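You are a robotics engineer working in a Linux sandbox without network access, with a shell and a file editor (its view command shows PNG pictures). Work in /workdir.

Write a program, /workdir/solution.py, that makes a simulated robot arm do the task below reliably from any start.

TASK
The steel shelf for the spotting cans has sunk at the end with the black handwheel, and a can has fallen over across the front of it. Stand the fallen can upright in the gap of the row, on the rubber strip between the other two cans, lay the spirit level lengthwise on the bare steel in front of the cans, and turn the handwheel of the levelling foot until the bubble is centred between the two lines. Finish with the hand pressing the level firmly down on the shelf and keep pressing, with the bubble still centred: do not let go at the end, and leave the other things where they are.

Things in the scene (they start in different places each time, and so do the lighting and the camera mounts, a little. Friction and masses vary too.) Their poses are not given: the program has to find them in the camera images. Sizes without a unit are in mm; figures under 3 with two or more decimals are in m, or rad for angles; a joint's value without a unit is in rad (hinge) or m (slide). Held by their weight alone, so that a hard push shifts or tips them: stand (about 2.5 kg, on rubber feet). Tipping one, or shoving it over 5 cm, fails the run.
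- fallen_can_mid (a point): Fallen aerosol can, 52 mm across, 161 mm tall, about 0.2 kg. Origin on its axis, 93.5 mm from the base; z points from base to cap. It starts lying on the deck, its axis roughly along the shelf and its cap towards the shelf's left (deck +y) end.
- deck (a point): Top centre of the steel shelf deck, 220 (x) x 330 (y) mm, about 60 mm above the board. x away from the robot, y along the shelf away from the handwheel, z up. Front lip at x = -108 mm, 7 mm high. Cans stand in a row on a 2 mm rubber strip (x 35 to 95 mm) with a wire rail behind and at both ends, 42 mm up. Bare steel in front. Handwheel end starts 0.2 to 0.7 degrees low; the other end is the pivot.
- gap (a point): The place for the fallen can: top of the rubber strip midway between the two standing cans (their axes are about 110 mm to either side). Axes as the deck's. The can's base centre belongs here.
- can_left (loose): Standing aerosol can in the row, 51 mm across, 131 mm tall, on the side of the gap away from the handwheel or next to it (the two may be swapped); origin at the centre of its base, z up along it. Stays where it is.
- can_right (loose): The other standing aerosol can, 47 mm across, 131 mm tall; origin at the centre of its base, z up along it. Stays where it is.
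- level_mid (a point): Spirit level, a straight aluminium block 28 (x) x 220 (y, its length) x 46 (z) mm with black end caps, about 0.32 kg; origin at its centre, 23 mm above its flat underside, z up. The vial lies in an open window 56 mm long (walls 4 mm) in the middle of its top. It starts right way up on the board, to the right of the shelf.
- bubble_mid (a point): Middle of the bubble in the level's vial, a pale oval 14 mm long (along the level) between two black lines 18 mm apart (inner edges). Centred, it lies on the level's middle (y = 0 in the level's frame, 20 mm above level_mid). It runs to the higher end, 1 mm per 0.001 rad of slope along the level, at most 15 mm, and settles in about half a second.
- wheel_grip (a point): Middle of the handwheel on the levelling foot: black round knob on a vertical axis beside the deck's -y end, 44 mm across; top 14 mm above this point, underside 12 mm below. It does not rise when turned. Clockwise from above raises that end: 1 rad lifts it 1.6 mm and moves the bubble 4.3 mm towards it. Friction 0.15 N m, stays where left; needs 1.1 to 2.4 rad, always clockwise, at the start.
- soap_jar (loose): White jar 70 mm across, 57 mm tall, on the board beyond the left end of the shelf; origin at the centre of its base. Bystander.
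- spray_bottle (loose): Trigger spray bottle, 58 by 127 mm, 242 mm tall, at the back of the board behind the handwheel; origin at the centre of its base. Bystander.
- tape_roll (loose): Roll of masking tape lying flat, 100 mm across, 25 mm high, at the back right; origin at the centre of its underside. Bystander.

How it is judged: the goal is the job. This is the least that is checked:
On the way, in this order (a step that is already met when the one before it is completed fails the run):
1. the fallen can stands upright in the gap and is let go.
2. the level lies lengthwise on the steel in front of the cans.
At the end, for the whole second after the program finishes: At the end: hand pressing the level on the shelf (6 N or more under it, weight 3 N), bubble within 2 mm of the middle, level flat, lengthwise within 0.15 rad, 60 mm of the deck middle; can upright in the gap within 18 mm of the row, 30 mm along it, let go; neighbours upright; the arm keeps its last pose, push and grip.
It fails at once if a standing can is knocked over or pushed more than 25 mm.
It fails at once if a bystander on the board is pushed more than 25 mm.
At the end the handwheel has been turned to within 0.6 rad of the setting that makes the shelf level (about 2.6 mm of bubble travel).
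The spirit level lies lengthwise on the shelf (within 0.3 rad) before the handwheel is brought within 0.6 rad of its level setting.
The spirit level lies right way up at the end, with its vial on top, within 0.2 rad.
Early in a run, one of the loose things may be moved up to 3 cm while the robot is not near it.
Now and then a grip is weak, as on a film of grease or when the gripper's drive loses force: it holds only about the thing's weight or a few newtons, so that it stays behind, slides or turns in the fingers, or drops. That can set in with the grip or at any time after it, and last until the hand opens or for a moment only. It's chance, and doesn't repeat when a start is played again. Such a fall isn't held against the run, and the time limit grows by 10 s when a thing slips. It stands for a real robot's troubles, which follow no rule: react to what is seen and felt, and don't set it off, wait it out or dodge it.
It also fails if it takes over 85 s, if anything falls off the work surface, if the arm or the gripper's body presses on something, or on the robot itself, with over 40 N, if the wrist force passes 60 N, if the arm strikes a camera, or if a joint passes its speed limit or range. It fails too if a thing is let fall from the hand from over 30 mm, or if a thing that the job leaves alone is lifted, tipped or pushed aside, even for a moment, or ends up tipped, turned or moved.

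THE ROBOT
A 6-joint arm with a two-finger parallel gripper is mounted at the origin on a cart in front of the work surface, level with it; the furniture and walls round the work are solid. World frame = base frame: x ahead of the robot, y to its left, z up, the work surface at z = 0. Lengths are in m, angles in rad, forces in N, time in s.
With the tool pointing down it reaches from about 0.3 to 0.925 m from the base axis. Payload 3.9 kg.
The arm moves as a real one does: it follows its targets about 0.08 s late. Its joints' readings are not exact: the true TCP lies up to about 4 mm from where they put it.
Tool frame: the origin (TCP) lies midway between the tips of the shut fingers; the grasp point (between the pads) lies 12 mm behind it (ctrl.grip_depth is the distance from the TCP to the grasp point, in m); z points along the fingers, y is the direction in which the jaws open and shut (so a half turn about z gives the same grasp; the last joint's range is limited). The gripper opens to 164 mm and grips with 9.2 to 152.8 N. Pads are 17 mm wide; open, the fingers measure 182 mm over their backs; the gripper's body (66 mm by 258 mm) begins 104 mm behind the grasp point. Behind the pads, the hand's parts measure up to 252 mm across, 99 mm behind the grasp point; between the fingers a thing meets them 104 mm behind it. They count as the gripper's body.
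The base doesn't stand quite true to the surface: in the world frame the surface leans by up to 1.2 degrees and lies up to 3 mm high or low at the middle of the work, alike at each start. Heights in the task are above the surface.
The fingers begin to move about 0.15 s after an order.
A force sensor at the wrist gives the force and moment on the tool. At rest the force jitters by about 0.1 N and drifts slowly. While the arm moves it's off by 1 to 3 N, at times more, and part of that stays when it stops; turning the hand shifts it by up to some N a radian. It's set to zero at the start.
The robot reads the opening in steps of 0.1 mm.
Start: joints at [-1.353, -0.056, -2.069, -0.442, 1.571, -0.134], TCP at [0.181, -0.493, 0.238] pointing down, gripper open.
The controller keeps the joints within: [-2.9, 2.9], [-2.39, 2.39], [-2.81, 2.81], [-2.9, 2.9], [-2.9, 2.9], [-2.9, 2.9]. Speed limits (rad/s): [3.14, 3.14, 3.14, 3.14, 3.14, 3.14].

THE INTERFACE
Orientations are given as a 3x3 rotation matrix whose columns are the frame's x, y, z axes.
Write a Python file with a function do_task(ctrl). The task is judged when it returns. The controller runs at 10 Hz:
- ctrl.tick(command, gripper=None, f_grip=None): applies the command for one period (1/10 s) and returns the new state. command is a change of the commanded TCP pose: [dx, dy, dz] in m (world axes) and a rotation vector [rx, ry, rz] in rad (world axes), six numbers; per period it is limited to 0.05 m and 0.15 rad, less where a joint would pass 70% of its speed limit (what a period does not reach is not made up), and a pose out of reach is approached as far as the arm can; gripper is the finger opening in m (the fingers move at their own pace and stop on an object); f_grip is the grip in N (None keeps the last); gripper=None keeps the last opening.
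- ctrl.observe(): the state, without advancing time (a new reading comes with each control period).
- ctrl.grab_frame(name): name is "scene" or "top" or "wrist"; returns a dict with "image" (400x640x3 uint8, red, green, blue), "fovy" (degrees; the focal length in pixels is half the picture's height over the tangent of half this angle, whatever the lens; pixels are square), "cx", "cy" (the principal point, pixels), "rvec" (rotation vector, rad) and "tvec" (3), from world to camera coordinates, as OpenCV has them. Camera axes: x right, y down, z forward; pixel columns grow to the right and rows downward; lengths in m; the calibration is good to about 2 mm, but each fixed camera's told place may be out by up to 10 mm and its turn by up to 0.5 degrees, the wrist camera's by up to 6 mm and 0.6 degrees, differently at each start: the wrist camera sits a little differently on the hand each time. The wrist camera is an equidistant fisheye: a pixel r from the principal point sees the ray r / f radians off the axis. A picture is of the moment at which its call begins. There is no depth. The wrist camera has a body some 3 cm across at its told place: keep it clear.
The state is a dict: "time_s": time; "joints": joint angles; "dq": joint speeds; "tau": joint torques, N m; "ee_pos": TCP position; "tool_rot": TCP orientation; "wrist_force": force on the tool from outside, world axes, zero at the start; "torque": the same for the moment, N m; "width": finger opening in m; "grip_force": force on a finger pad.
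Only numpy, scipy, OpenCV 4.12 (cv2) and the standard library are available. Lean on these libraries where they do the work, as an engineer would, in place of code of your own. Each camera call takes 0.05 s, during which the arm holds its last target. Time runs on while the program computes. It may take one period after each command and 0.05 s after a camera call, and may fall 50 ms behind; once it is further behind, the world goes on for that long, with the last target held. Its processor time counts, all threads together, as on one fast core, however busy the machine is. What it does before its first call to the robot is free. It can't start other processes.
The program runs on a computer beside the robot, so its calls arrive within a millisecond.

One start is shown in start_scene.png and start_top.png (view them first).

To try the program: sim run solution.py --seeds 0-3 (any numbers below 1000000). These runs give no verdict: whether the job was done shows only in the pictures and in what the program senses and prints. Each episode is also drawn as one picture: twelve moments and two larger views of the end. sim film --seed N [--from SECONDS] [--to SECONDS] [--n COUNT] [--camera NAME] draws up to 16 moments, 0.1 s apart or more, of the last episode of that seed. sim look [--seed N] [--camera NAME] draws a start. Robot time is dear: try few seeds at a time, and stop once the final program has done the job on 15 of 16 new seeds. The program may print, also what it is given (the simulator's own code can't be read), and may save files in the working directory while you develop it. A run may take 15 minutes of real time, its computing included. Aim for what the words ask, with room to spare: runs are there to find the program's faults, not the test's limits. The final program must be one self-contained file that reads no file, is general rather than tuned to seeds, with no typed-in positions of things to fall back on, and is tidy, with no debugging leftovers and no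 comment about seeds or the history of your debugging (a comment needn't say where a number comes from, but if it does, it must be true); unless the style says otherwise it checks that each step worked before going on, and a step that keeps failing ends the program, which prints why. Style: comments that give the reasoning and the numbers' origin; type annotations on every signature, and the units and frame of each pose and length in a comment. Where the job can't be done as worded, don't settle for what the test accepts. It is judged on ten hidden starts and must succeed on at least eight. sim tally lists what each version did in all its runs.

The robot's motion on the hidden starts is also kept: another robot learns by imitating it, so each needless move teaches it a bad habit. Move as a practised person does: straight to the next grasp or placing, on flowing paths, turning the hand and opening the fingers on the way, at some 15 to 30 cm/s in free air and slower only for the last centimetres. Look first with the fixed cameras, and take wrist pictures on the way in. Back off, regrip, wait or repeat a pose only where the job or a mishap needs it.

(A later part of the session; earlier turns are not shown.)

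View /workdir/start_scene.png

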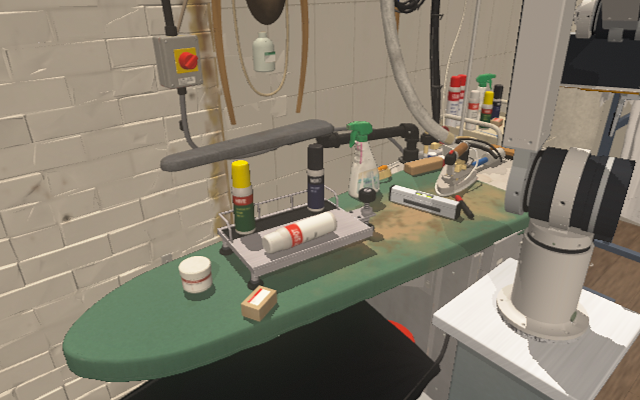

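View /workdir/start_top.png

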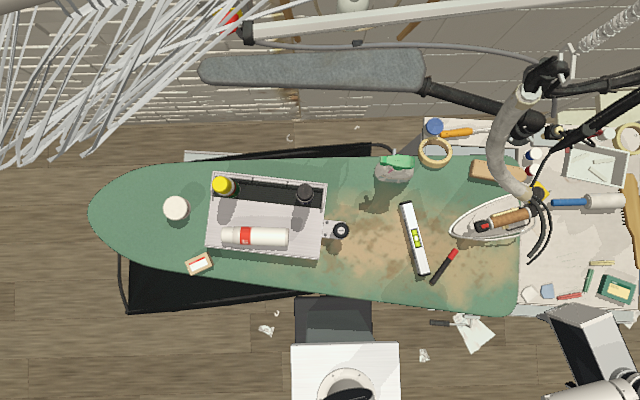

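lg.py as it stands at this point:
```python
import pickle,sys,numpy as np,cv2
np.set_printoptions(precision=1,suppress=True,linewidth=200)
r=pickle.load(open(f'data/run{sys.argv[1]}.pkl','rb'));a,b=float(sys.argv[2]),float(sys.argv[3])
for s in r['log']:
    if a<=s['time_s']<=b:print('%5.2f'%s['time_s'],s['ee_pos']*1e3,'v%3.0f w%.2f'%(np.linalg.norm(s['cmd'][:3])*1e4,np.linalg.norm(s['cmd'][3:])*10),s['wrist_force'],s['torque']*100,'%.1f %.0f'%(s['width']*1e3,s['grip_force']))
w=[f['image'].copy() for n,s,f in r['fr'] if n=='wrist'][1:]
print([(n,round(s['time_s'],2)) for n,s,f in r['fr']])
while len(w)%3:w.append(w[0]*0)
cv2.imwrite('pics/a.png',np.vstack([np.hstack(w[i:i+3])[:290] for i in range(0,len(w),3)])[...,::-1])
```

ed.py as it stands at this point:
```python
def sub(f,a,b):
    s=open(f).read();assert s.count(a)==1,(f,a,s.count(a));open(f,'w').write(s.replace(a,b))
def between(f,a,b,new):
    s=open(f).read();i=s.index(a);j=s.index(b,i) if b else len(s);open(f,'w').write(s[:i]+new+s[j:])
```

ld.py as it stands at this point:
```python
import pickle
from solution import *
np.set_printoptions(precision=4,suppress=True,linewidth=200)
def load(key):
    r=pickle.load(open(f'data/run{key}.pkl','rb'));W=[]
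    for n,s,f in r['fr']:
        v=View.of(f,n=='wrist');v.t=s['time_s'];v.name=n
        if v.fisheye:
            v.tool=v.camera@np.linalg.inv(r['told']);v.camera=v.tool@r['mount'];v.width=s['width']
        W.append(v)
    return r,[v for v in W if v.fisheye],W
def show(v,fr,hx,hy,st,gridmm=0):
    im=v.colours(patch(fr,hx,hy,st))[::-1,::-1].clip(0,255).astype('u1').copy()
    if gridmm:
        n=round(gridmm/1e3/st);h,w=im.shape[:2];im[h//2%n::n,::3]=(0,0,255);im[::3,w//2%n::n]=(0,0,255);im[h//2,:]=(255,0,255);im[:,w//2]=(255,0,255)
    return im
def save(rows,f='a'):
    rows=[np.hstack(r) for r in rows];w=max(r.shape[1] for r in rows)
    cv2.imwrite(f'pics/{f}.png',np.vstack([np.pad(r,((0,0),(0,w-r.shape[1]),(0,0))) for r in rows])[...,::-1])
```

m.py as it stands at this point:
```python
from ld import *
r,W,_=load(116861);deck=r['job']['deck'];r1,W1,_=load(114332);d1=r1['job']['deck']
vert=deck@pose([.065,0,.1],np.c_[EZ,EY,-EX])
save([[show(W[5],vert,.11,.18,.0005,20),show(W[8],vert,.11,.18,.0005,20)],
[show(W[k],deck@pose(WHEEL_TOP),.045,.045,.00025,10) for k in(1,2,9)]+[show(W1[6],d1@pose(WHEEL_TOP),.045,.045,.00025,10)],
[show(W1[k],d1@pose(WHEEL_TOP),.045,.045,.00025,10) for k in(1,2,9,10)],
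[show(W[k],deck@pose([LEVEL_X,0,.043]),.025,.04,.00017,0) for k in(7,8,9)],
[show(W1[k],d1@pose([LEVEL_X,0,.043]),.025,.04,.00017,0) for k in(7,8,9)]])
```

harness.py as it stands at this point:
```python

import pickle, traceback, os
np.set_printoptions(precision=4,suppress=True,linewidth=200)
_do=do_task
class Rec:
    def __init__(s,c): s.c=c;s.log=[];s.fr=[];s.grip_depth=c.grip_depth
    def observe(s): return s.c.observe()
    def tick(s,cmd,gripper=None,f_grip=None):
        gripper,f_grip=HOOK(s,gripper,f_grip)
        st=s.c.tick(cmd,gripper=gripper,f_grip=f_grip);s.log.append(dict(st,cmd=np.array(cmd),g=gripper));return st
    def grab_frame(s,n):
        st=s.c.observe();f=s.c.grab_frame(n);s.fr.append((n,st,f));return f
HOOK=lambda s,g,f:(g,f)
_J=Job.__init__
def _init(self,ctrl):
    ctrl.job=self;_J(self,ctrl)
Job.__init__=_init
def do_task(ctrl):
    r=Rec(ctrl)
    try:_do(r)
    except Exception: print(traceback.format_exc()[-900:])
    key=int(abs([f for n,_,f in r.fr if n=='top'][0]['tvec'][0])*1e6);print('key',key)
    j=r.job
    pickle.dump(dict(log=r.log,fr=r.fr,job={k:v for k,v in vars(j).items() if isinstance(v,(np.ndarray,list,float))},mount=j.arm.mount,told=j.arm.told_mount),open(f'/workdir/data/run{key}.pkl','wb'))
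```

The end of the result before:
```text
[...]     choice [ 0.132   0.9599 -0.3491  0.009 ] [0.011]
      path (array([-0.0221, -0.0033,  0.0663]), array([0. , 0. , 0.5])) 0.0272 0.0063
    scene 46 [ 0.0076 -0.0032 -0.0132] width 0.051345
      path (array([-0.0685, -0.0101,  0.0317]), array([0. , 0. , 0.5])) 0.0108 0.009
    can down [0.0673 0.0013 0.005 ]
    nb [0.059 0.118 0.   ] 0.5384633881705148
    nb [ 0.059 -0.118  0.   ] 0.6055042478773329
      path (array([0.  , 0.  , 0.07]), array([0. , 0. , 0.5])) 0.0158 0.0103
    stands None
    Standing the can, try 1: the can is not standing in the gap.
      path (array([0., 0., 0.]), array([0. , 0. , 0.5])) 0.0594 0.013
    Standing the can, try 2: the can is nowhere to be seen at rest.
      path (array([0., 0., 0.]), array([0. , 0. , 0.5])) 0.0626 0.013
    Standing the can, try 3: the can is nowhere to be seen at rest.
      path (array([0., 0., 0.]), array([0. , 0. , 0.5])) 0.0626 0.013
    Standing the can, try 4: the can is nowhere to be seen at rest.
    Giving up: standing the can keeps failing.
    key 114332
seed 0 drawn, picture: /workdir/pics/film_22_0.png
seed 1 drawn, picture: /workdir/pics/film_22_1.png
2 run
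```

```bash
cd /workdir; ls -la data/run*; python3 lg.py 116861 0 0
```

View /workdir/pics/a.png

View /workdir/pics/film_22_1.png

```text
-rw-r--r-- 1 agent agent 67108864 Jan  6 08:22 data/run114332.pkl
-rw-r--r-- 1 agent agent 21057586 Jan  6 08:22 data/run116861.pkl
[('wrist', 0.0), ('top', 0.05), ('scene', 0.1), ('wrist', 1.85), ('wrist', 2.5), ('top', 4.41), ('wrist', 4.96), ('wrist', 6.41), ('scene', 6.46), ('top', 8.31), ('scene', 9.66), ('wrist', 10.11), ('wrist', 13.66), ('wrist', 16.41), ('top', 18.26), ('wrist', 19.01), ('wrist', 21.16), ('wrist', 21.71), ('wrist', 24.56), ('wrist', 25.41), ('wrist', 29.56), ('wrist', 31.51), ('wrist', 35.66), ('wrist', 37.61), ('wrist', 41.76), ('wrist', 43.71), ('wrist', 47.86)]
```

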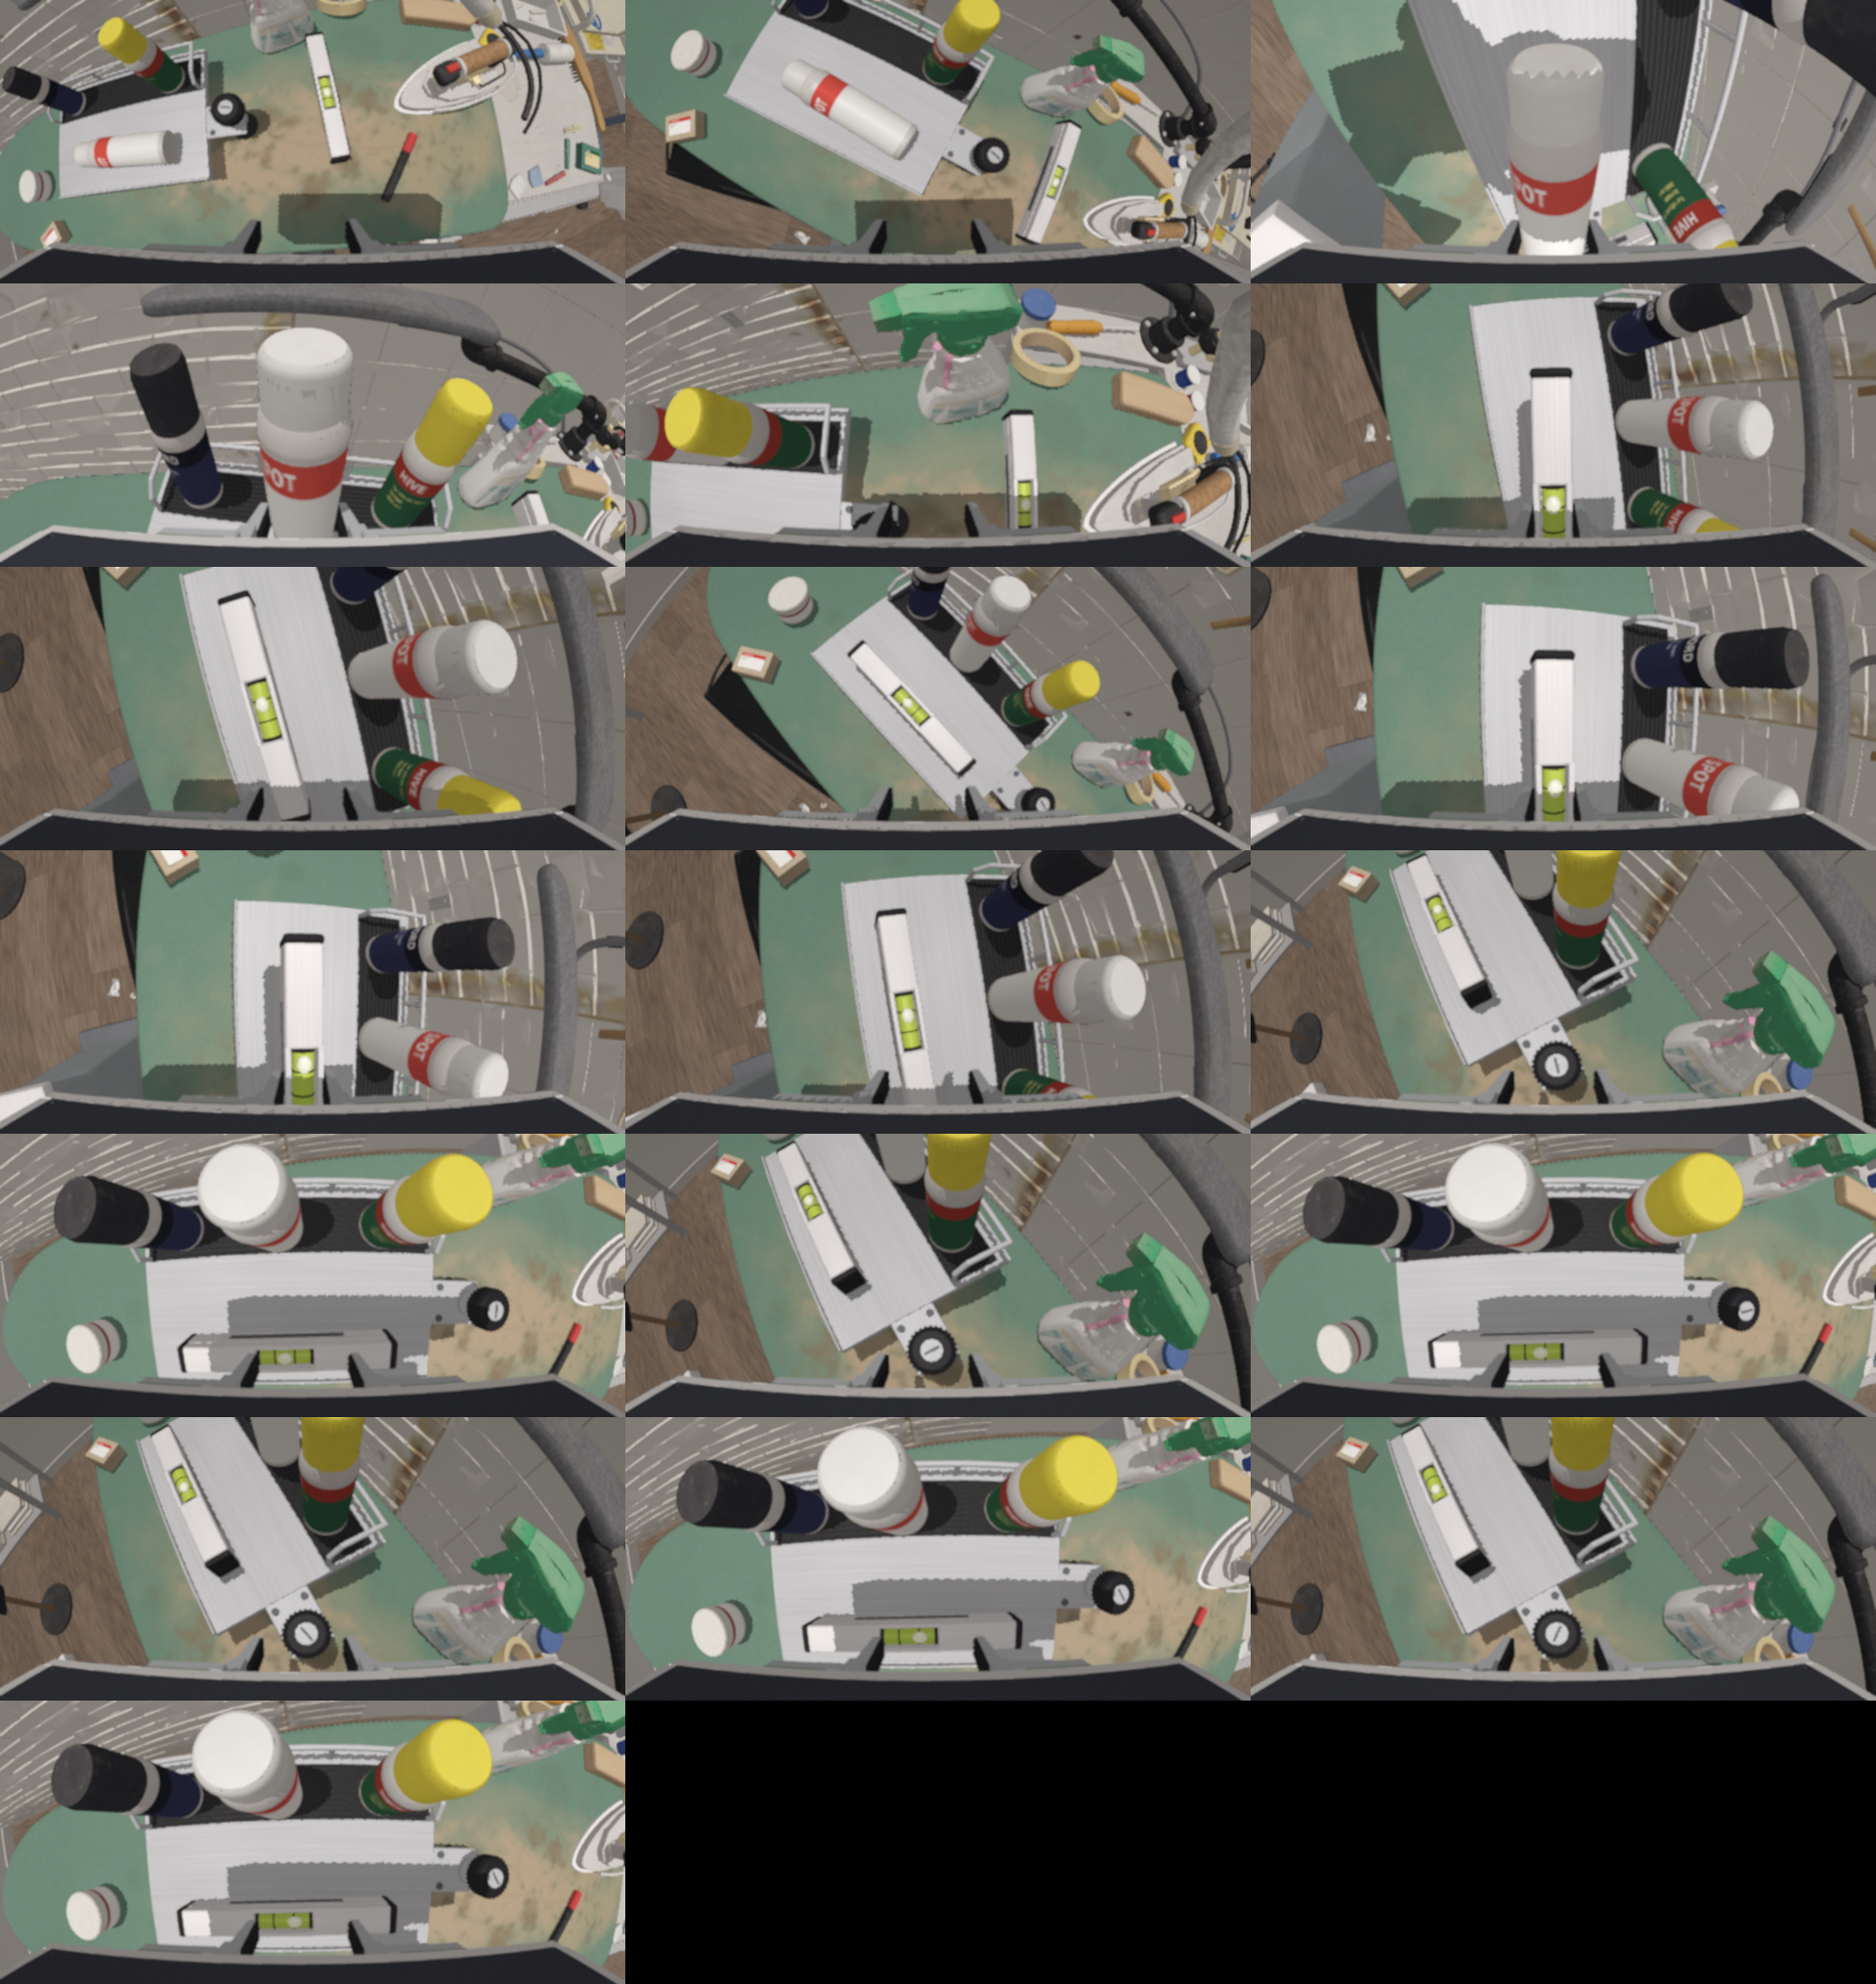

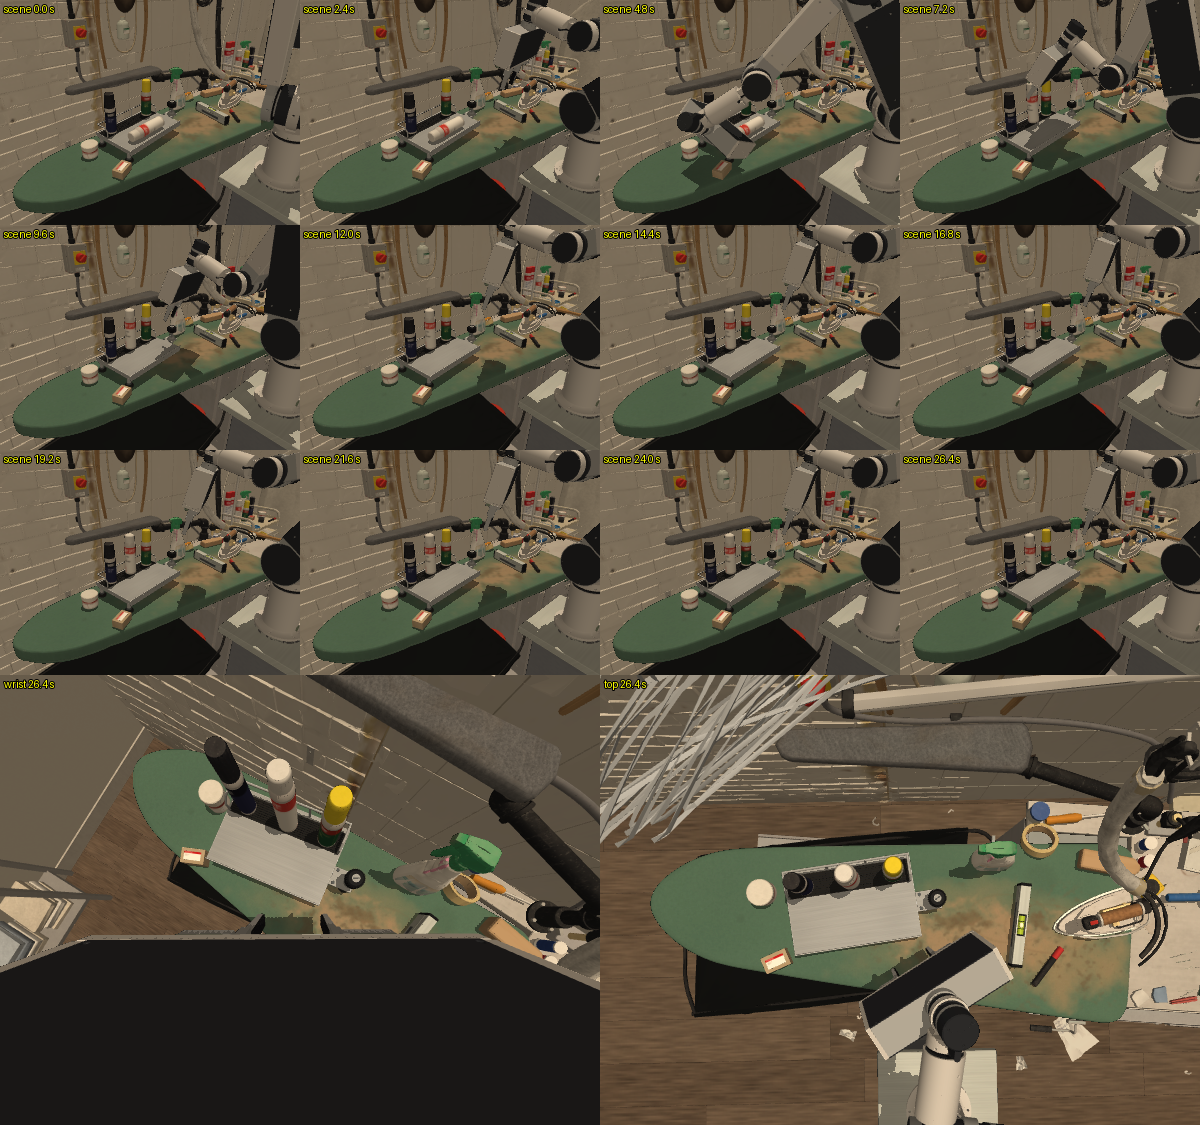

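```bash
cd /workdir; python3 - <<'E'
from ed import *
sub('harness.py',"s.fr.append((n,st,f));return f","s.fr.append((n,st,f)) if len(s.fr)<70 else 0;return f")
E
cat > m.py <<'E'
from ld import *
r,W,A=load(116861);deck=r['job']['deck']
fr=deck@pose([-.11,0,-.01],np.c_[EZ,EY,-EX]);en=deck@pose([0,-.165,-.01],np.c_[EZ,-EX,-EY])
lv=deck@pose([-.0495,-.002,.046])
save([[show(W[1],fr,.04,.2,.0004,10),show(W[1],en,.04,.13,.0004,10)],[show(W[2],fr,.04,.2,.0004,10),show(W[5],en,.04,.13,.0004,10)],
[show(W[7],lv,.025,.125,.00015,10)],[show(W[8],lv,.025,.125,.00015,10)],[show(W[13],lv,.035,.125,.00015,10)],[show(W[2],deck,.12,.18,.0004,0),show(W[13],deck,.12,.18,.0004,0)]])
E
python3 m.py
```

View /workdir/pics/a.png

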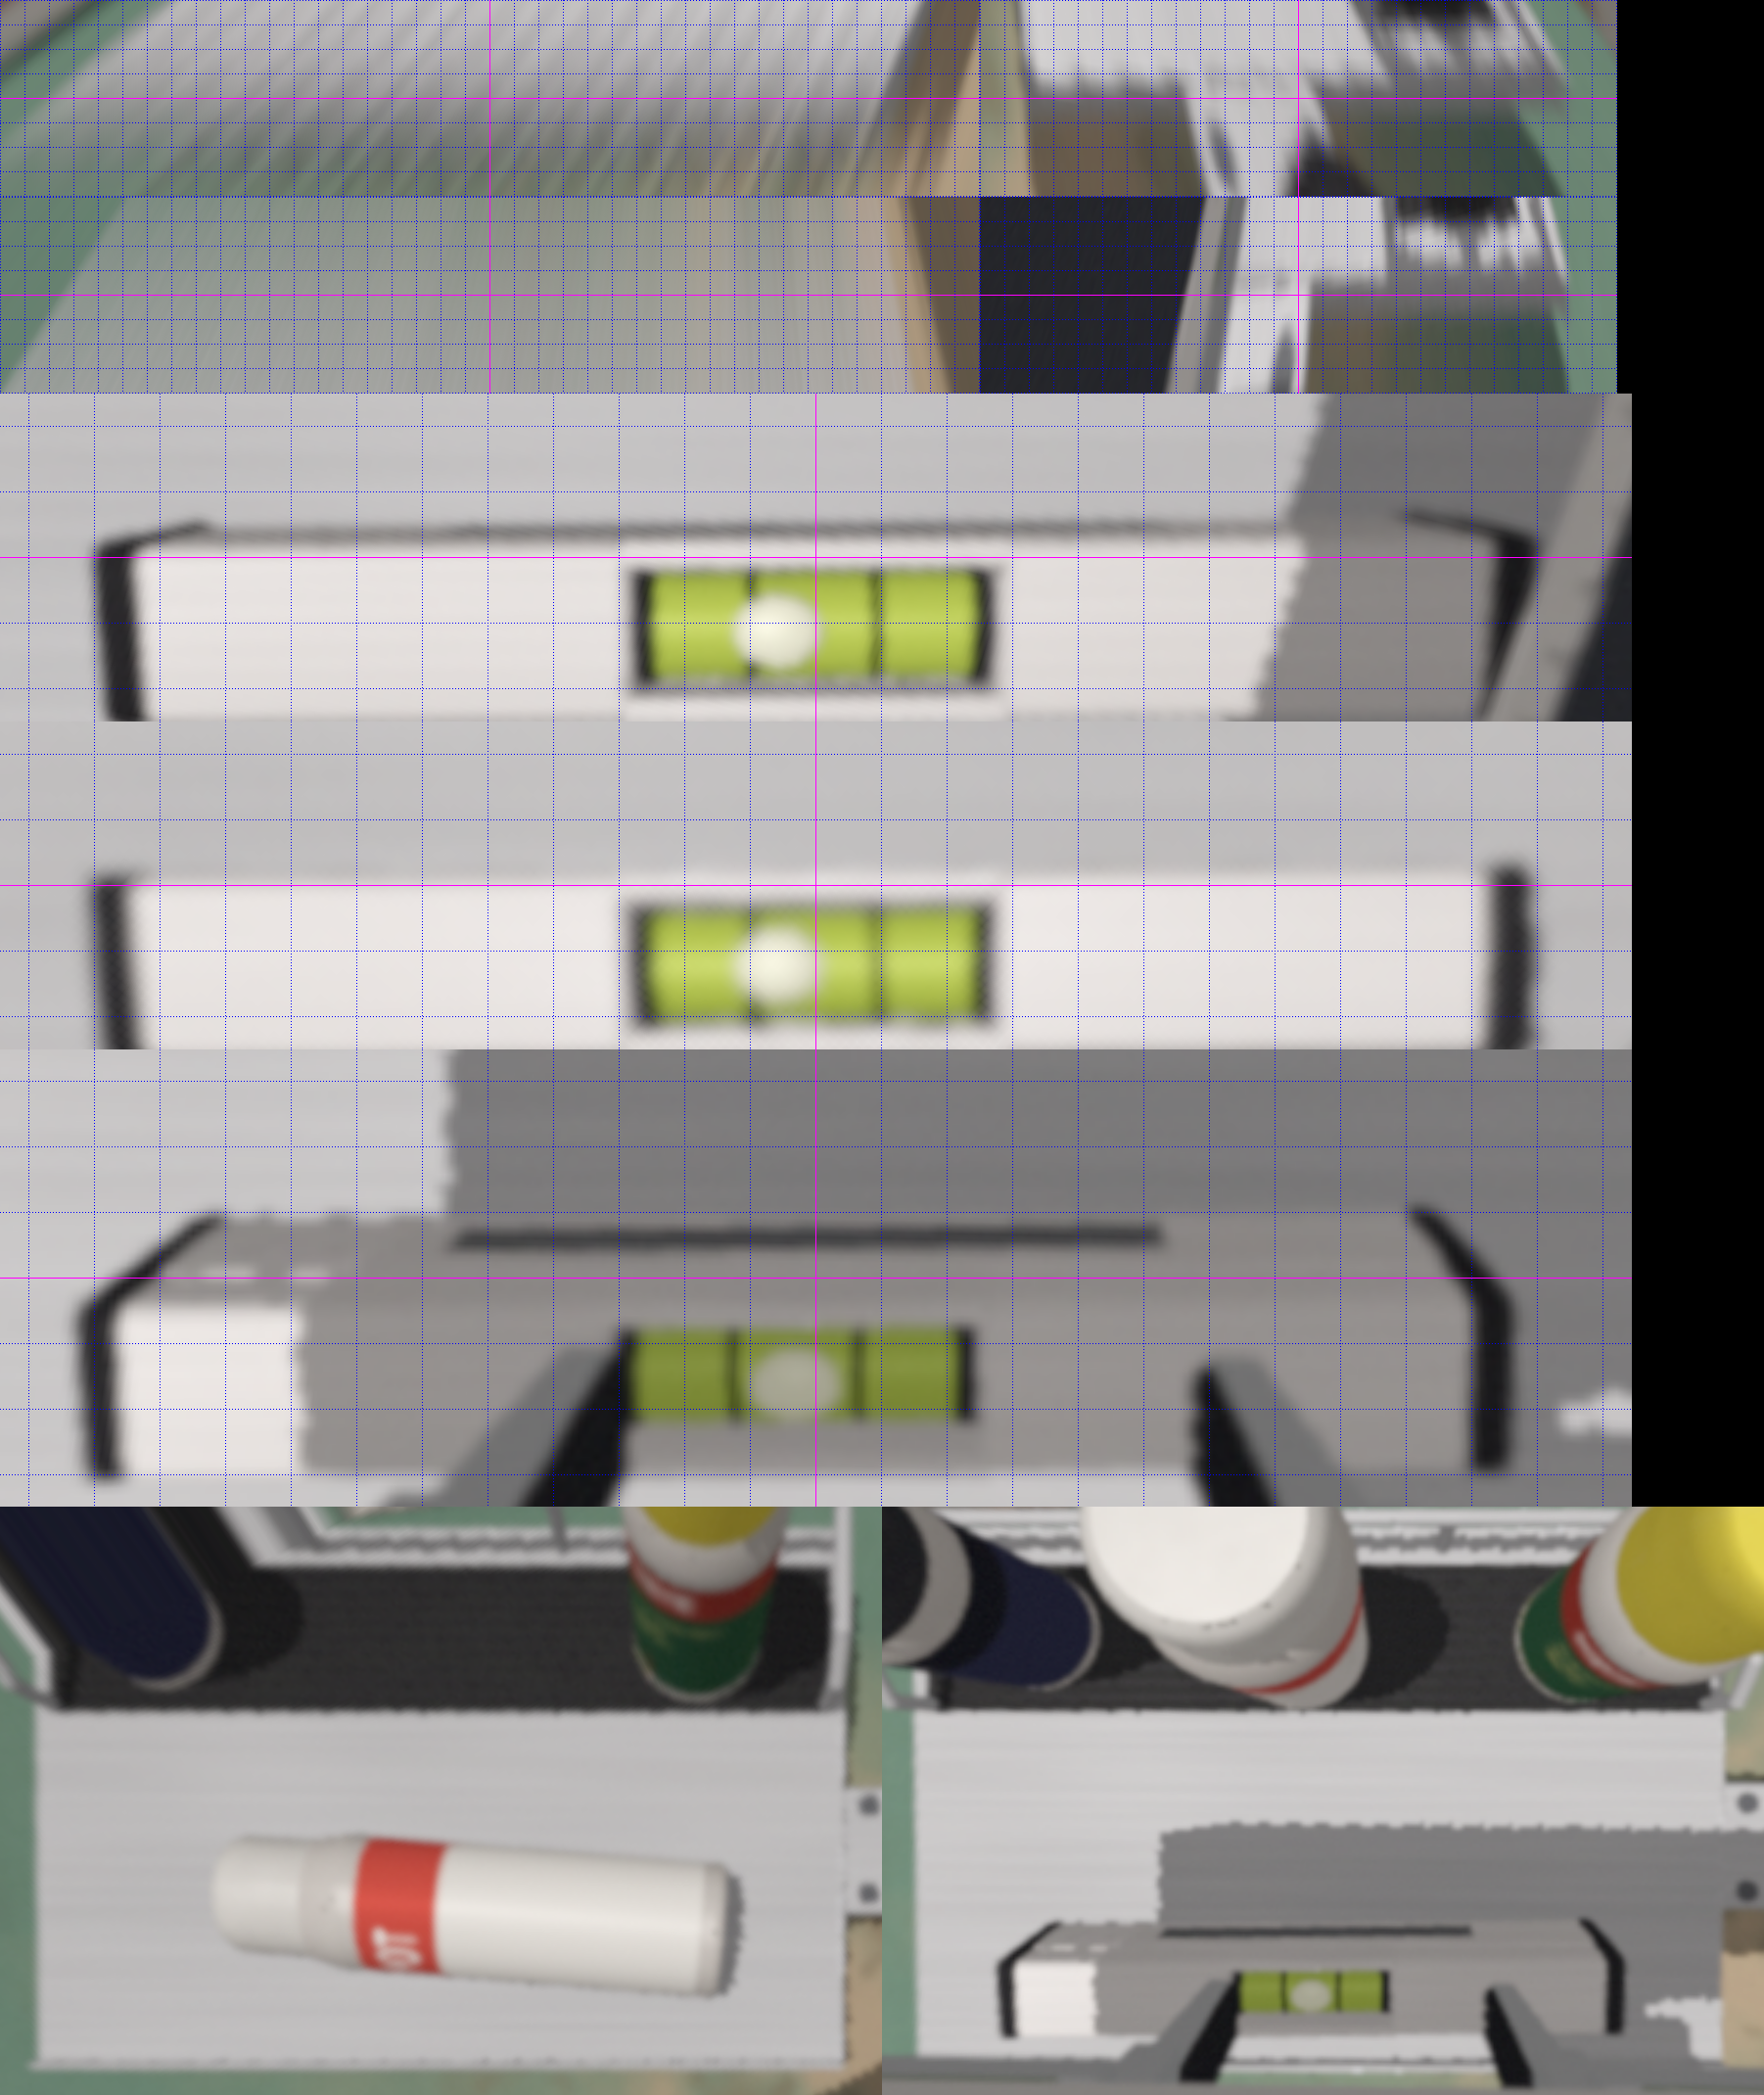

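```bash
cd /workdir; python3 lg.py 116861 14.2 16.5; python3 lg.py 116861 25.3 28.5; sim film --seed 0 --from 14.7 --to 16.2 --n 12 --camera wrist
```

```text
14.21 [491.3 153.1 102.6] v 69 w0.00 [-2.6 -6.7 -4.2] [ -7.4 118.9  -0.9] 27.7 60
14.31 [493.1 153.1  96.7] v 34 w0.00 [-2.9 -6.7 -4.4] [ -8.7 119.2  -0.6] 27.7 60
14.41 [494.1 153.2  94.1] v 15 w0.00 [-2.8 -6.9 -4.1] [ -9.2 117.2  -1.5] 27.7 60
14.51 [494.7 153.3  92.9] v 15 w0.00 [-2.8 -6.6 -3.4] [ -9.5 116.3  -0.7] 27.7 60
14.61 [495.1 153.4  91.6] v 15 w0.00 [-2.9 -7.  -3.7] [ -8.7 116.9  -0.5] 27.7 60
14.71 [495.4 153.5  90.2] v 15 w0.00 [-2.7 -6.8 -3.8] [ -8.7 115.7  -0.8] 27.7 60
14.81 [495.1 153.4  88.5] v 15 w0.00 [-2.7 -6.6 -3.6] [ -8.5 118.3  -0.9] 27.7 60
14.91 [494.9 153.4  86.8] v 15 w0.00 [-3.1 -6.9 -4. ] [ -8.7 116.8  -0.4] 27.7 60
15.01 [494.8 153.4  85.2] v 15 w0.00 [-3.2 -6.7 -3.1] [-13.5 110.5   1.7] 27.7 60
15.11 [495.1 153.5  84.1] v 15 w0.00 [-3.5 -5.7  1.8] [-38.5  94.3   0.7] 27.7 60
15.21 [495.4 153.5  83.9] v 10 w0.00 [-4.5 -6.9  5.1] [-74.9  93.6  -9.2] 27.7 60
15.31 [495.3 153.5  84. ] v  0 w0.00 [-2.3 -6.4  3.3] [-59.3  42.1   7.8] 27.7 60
15.41 [494.9 153.4  83.6] v  0 w0.00 [-3.  -7.1 -0.5] [-11.9  90.4  -0.7] 30.9 0
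15.51 [494.5 153.4  83.2] v  0 w0.00 [-3.1 -6.9 -0.8] [-11.8  88.3  -0.6] 43.8 0
15.61 [494.6 153.4  83.3] v  0 w0.00 [-3.2 -6.9 -0.8] [-12.4  88.5  -0.7] 58.4 0
15.71 [494.2 153.3  84.8] v 48 w0.00 [ 0.1 -7.4 -2.4] [-22.9  44.3  -2.5] 63.3 1
15.81 [493.  153.   90.8] v 99 w0.00 [-2.6 -6.8 -1.5] [-11.4  83.3   0.1] 63.9 0
15.91 [490.7 152.6 101.6] v155 w0.00 [-2.5 -6.2 -2.4] [-12.3  91.8  -1.4] 63.9 0
16.01 [488.7 152.4 116.2] v140 w0.05 [-3.2 -6.8  0.1] [-12.8  85.3  -1. ] 64.0 0
16.11 [487.2 148.5 128.5] v137 w0.40 [-3.3 -5.5  0.4] [ 2.  87.2  4.1] 64.0 0
16.21 [487.1 133.7 135.7] v263 w0.96 [-3.4 -5.3 -0.7] [13.3 84.7  8.1] 64.0 0
16.31 [488.3 108.2 138.9] v278 w1.02 [-3.3 -6.8 -0.1] [-3.1 72.1  2.7] 64.0 0
16.41 [489.9  80.6 140.2] v278 w1.02 [-4.4 -6.7  0.1] [-5.3 61.2  1.9] 64.0 0
[('wrist', 0.0), ('top', 0.05), ('scene', 0.1), ('wrist', 1.85), ('wrist', 2.5), ('top', 4.41), ('wrist', 4.96), ('wrist', 6.41), ('scene', 6.46), ('top', 8.31), ('scene', 9.66), ('wrist', 10.11), ('wrist', 13.66), ('wrist', 16.41), ('top', 18.26), ('wrist', 19.01), ('wrist', 21.16), ('wrist', 21.71), ('wrist', 24.56), ('wrist', 25.41), ('wrist', 29.56), ('wrist', 31.51), ('wrist', 35.66), ('wrist', 37.61), ('wrist', 41.76), ('wrist', 43.71), ('wrist', 47.86)]
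25.31 [490.2 -68.8 142.4] v 80 w0.18 [-4.4 -8.  -0.2] [-106.8   62.    -0. ] 64.0 0
25.41 [491.7 -73.8 136.7] v 80 w0.05 [-4.4 -5.7 -1.1] [-96.8  62.2   2.9] 64.0 0
25.56 [495.6 -73.3 124.8] v222 w0.00 [-3.7 -5.7  1.5] [-84.2  51.1   2.8] 64.0 0
25.66 [498.2 -69.7 105.5] v186 w0.00 [-4.6 -4.3 -1.9] [-85.5  62.2   6.1] 64.0 0
25.76 [499.6 -66.4  90.3] v 68 w0.00 [-4.3 -4.3 -2.5] [-88.4  66.5   6.6] 64.0 0
25.86 [500.9 -64.6  84.1] v 35 w0.00 [-4.  -4.7 -1.6] [-85.3  61.6   5.9] 64.0 0
25.96 [501.6 -63.8  82. ] v  0 w0.00 [-4.2 -5.  -1.5] [-85.   61.3   5.5] 64.0 0
26.06 [501.8 -63.8  81.9] v  0 w0.00 [-4.2 -5.1 -0.6] [-84.9  61.3   5.5] 60.8 0
26.16 [501.8 -63.8  81.9] v  0 w0.00 [-4.1 -5.2 -1.2] [-84.6  61.7   5.6] 47.9 0
26.26 [501.8 -63.9  81.9] v  0 w0.00 [-0.4 -6.1 -2.7] [-124.3  -20.3  -25.8] 42.7 45
26.36 [501.8 -63.9  81.9] v  0 w0.00 [-1.6 -6.3 -0.7] [-112.6   -0.8  -16.4] 42.7 45
26.46 [501.9 -63.9  81.9] v  0 w0.15 [-4.2 -6.   1.4] [-88.9  52.3  18.7] 42.7 45
26.56 [501.9 -63.9  81.9] v  1 w0.43 [-5.4 -5.5  2.6] [-72.1  77.6  30.2] 42.7 45
26.66 [502.  -64.   81.9] v  1 w0.67 [-6.9 -4.7  4.5] [-54.5 103.   40.6] 42.7 45
26.76 [502.  -64.   81.9] v  1 w0.86 [-7.3 -5.6  3.7] [-45.8 108.9  42.1] 42.7 45
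26.86 [502.1 -64.   81.9] v  2 w1.02 [-7.9 -4.2  3.9] [-35.9 109.3  40.5] 42.7 45
26.96 [502.1 -64.1  81.9] v  2 w1.14 [-7.2 -3.9  4.3] [-22.4 109.3  40.2] 42.7 45
27.06 [502.2 -64.1  81.9] v  2 w1.22 [-6.2 -3.   3.3] [ -8.3 101.9  37.6] 42.7 45
27.16 [502.2 -64.2  81.9] v  2 w1.26 [-6.5 -2.7  3.3] [10.5 99.4 37.8] 42.7 45
27.26 [502.2 -64.3  82. ] v  2 w1.26 [-5.6 -1.1  2.9] [31.7 96.  39.1] 42.7 45
27.36 [502.3 -64.3  82. ] v  2 w1.22 [-5.9 -0.2  3.1] [52.2 87.5 38.4] 42.7 45
27.46 [502.3 -64.3  82. ] v  2 w1.14 [-5.3  0.3  3.5] [71.6 78.3 39.5] 42.7 45
27.56 [502.3 -64.4  82.1] v  1 w1.02 [-3.6  0.5  2.8] [83.4 47.4 37.2] 42.7 45
27.66 [502.2 -64.4  82.2] v  1 w0.86 [ 4.8 -0.6 -0.6] [  55.  -127.3   33.5] 42.7 45
27.76 [502.2 -64.4  82.2] v  2 w0.67 [ 3.3 -0.  -1.2] [ 76.3 -90.2  37.8] 42.7 45
27.86 [502.3 -64.5  82.1] v  2 w0.43 [-3.3  1.   7.5] [99.  -6.5 34.3] 42.7 45
27.96 [502.3 -64.5  82.1] v  1 w0.15 [-3.5  1.   7.4] [96.9 -1.6 31. ] 42.7 45
28.06 [502.3 -64.5  82.1] v  0 w0.00 [-2.4  0.8  6.8] [ 95.5 -13.7  30.8] 42.7 45
28.16 [501.9 -64.9  81.7] v  0 w0.00 [-2.1 -0.8 -1.2] [28.6 81.3  0.7] 46.0 0
28.26 [501.5 -65.2  81.2] v  0 w0.00 [-2.8 -0.5 -1.4] [28.8 85.9 -0.1] 58.7 0
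28.36 [501.2 -65.1  82.4] v 43 w0.00 [-2.7 -0.6 -1.7] [29.5 87.7 -0.3] 63.3 0
28.46 [500.6 -65.   88.1] v 90 w0.00 [-3.2 -0.9 -2.1] [30.3 87.3  1.4] 67.2 0
[('wrist', 0.0), ('top', 0.05), ('scene', 0.1), ('wrist', 1.85), ('wrist', 2.5), ('top', 4.41), ('wrist', 4.96), ('wrist', 6.41), ('scene', 6.46), ('top', 8.31), ('scene', 9.66), ('wrist', 10.11), ('wrist', 13.66), ('wrist', 16.41), ('top', 18.26), ('wrist', 19.01), ('wrist', 21.16), ('wrist', 21.71), ('wrist', 24.56), ('wrist', 25.41), ('wrist', 29.56), ('wrist', 31.51), ('wrist', 35.66), ('wrist', 37.61), ('wrist', 41.76), ('wrist', 43.71), ('wrist', 47.86)]
picture: /workdir/pics/part_0_0.png
```

View /workdir/pics/part_0_0.png

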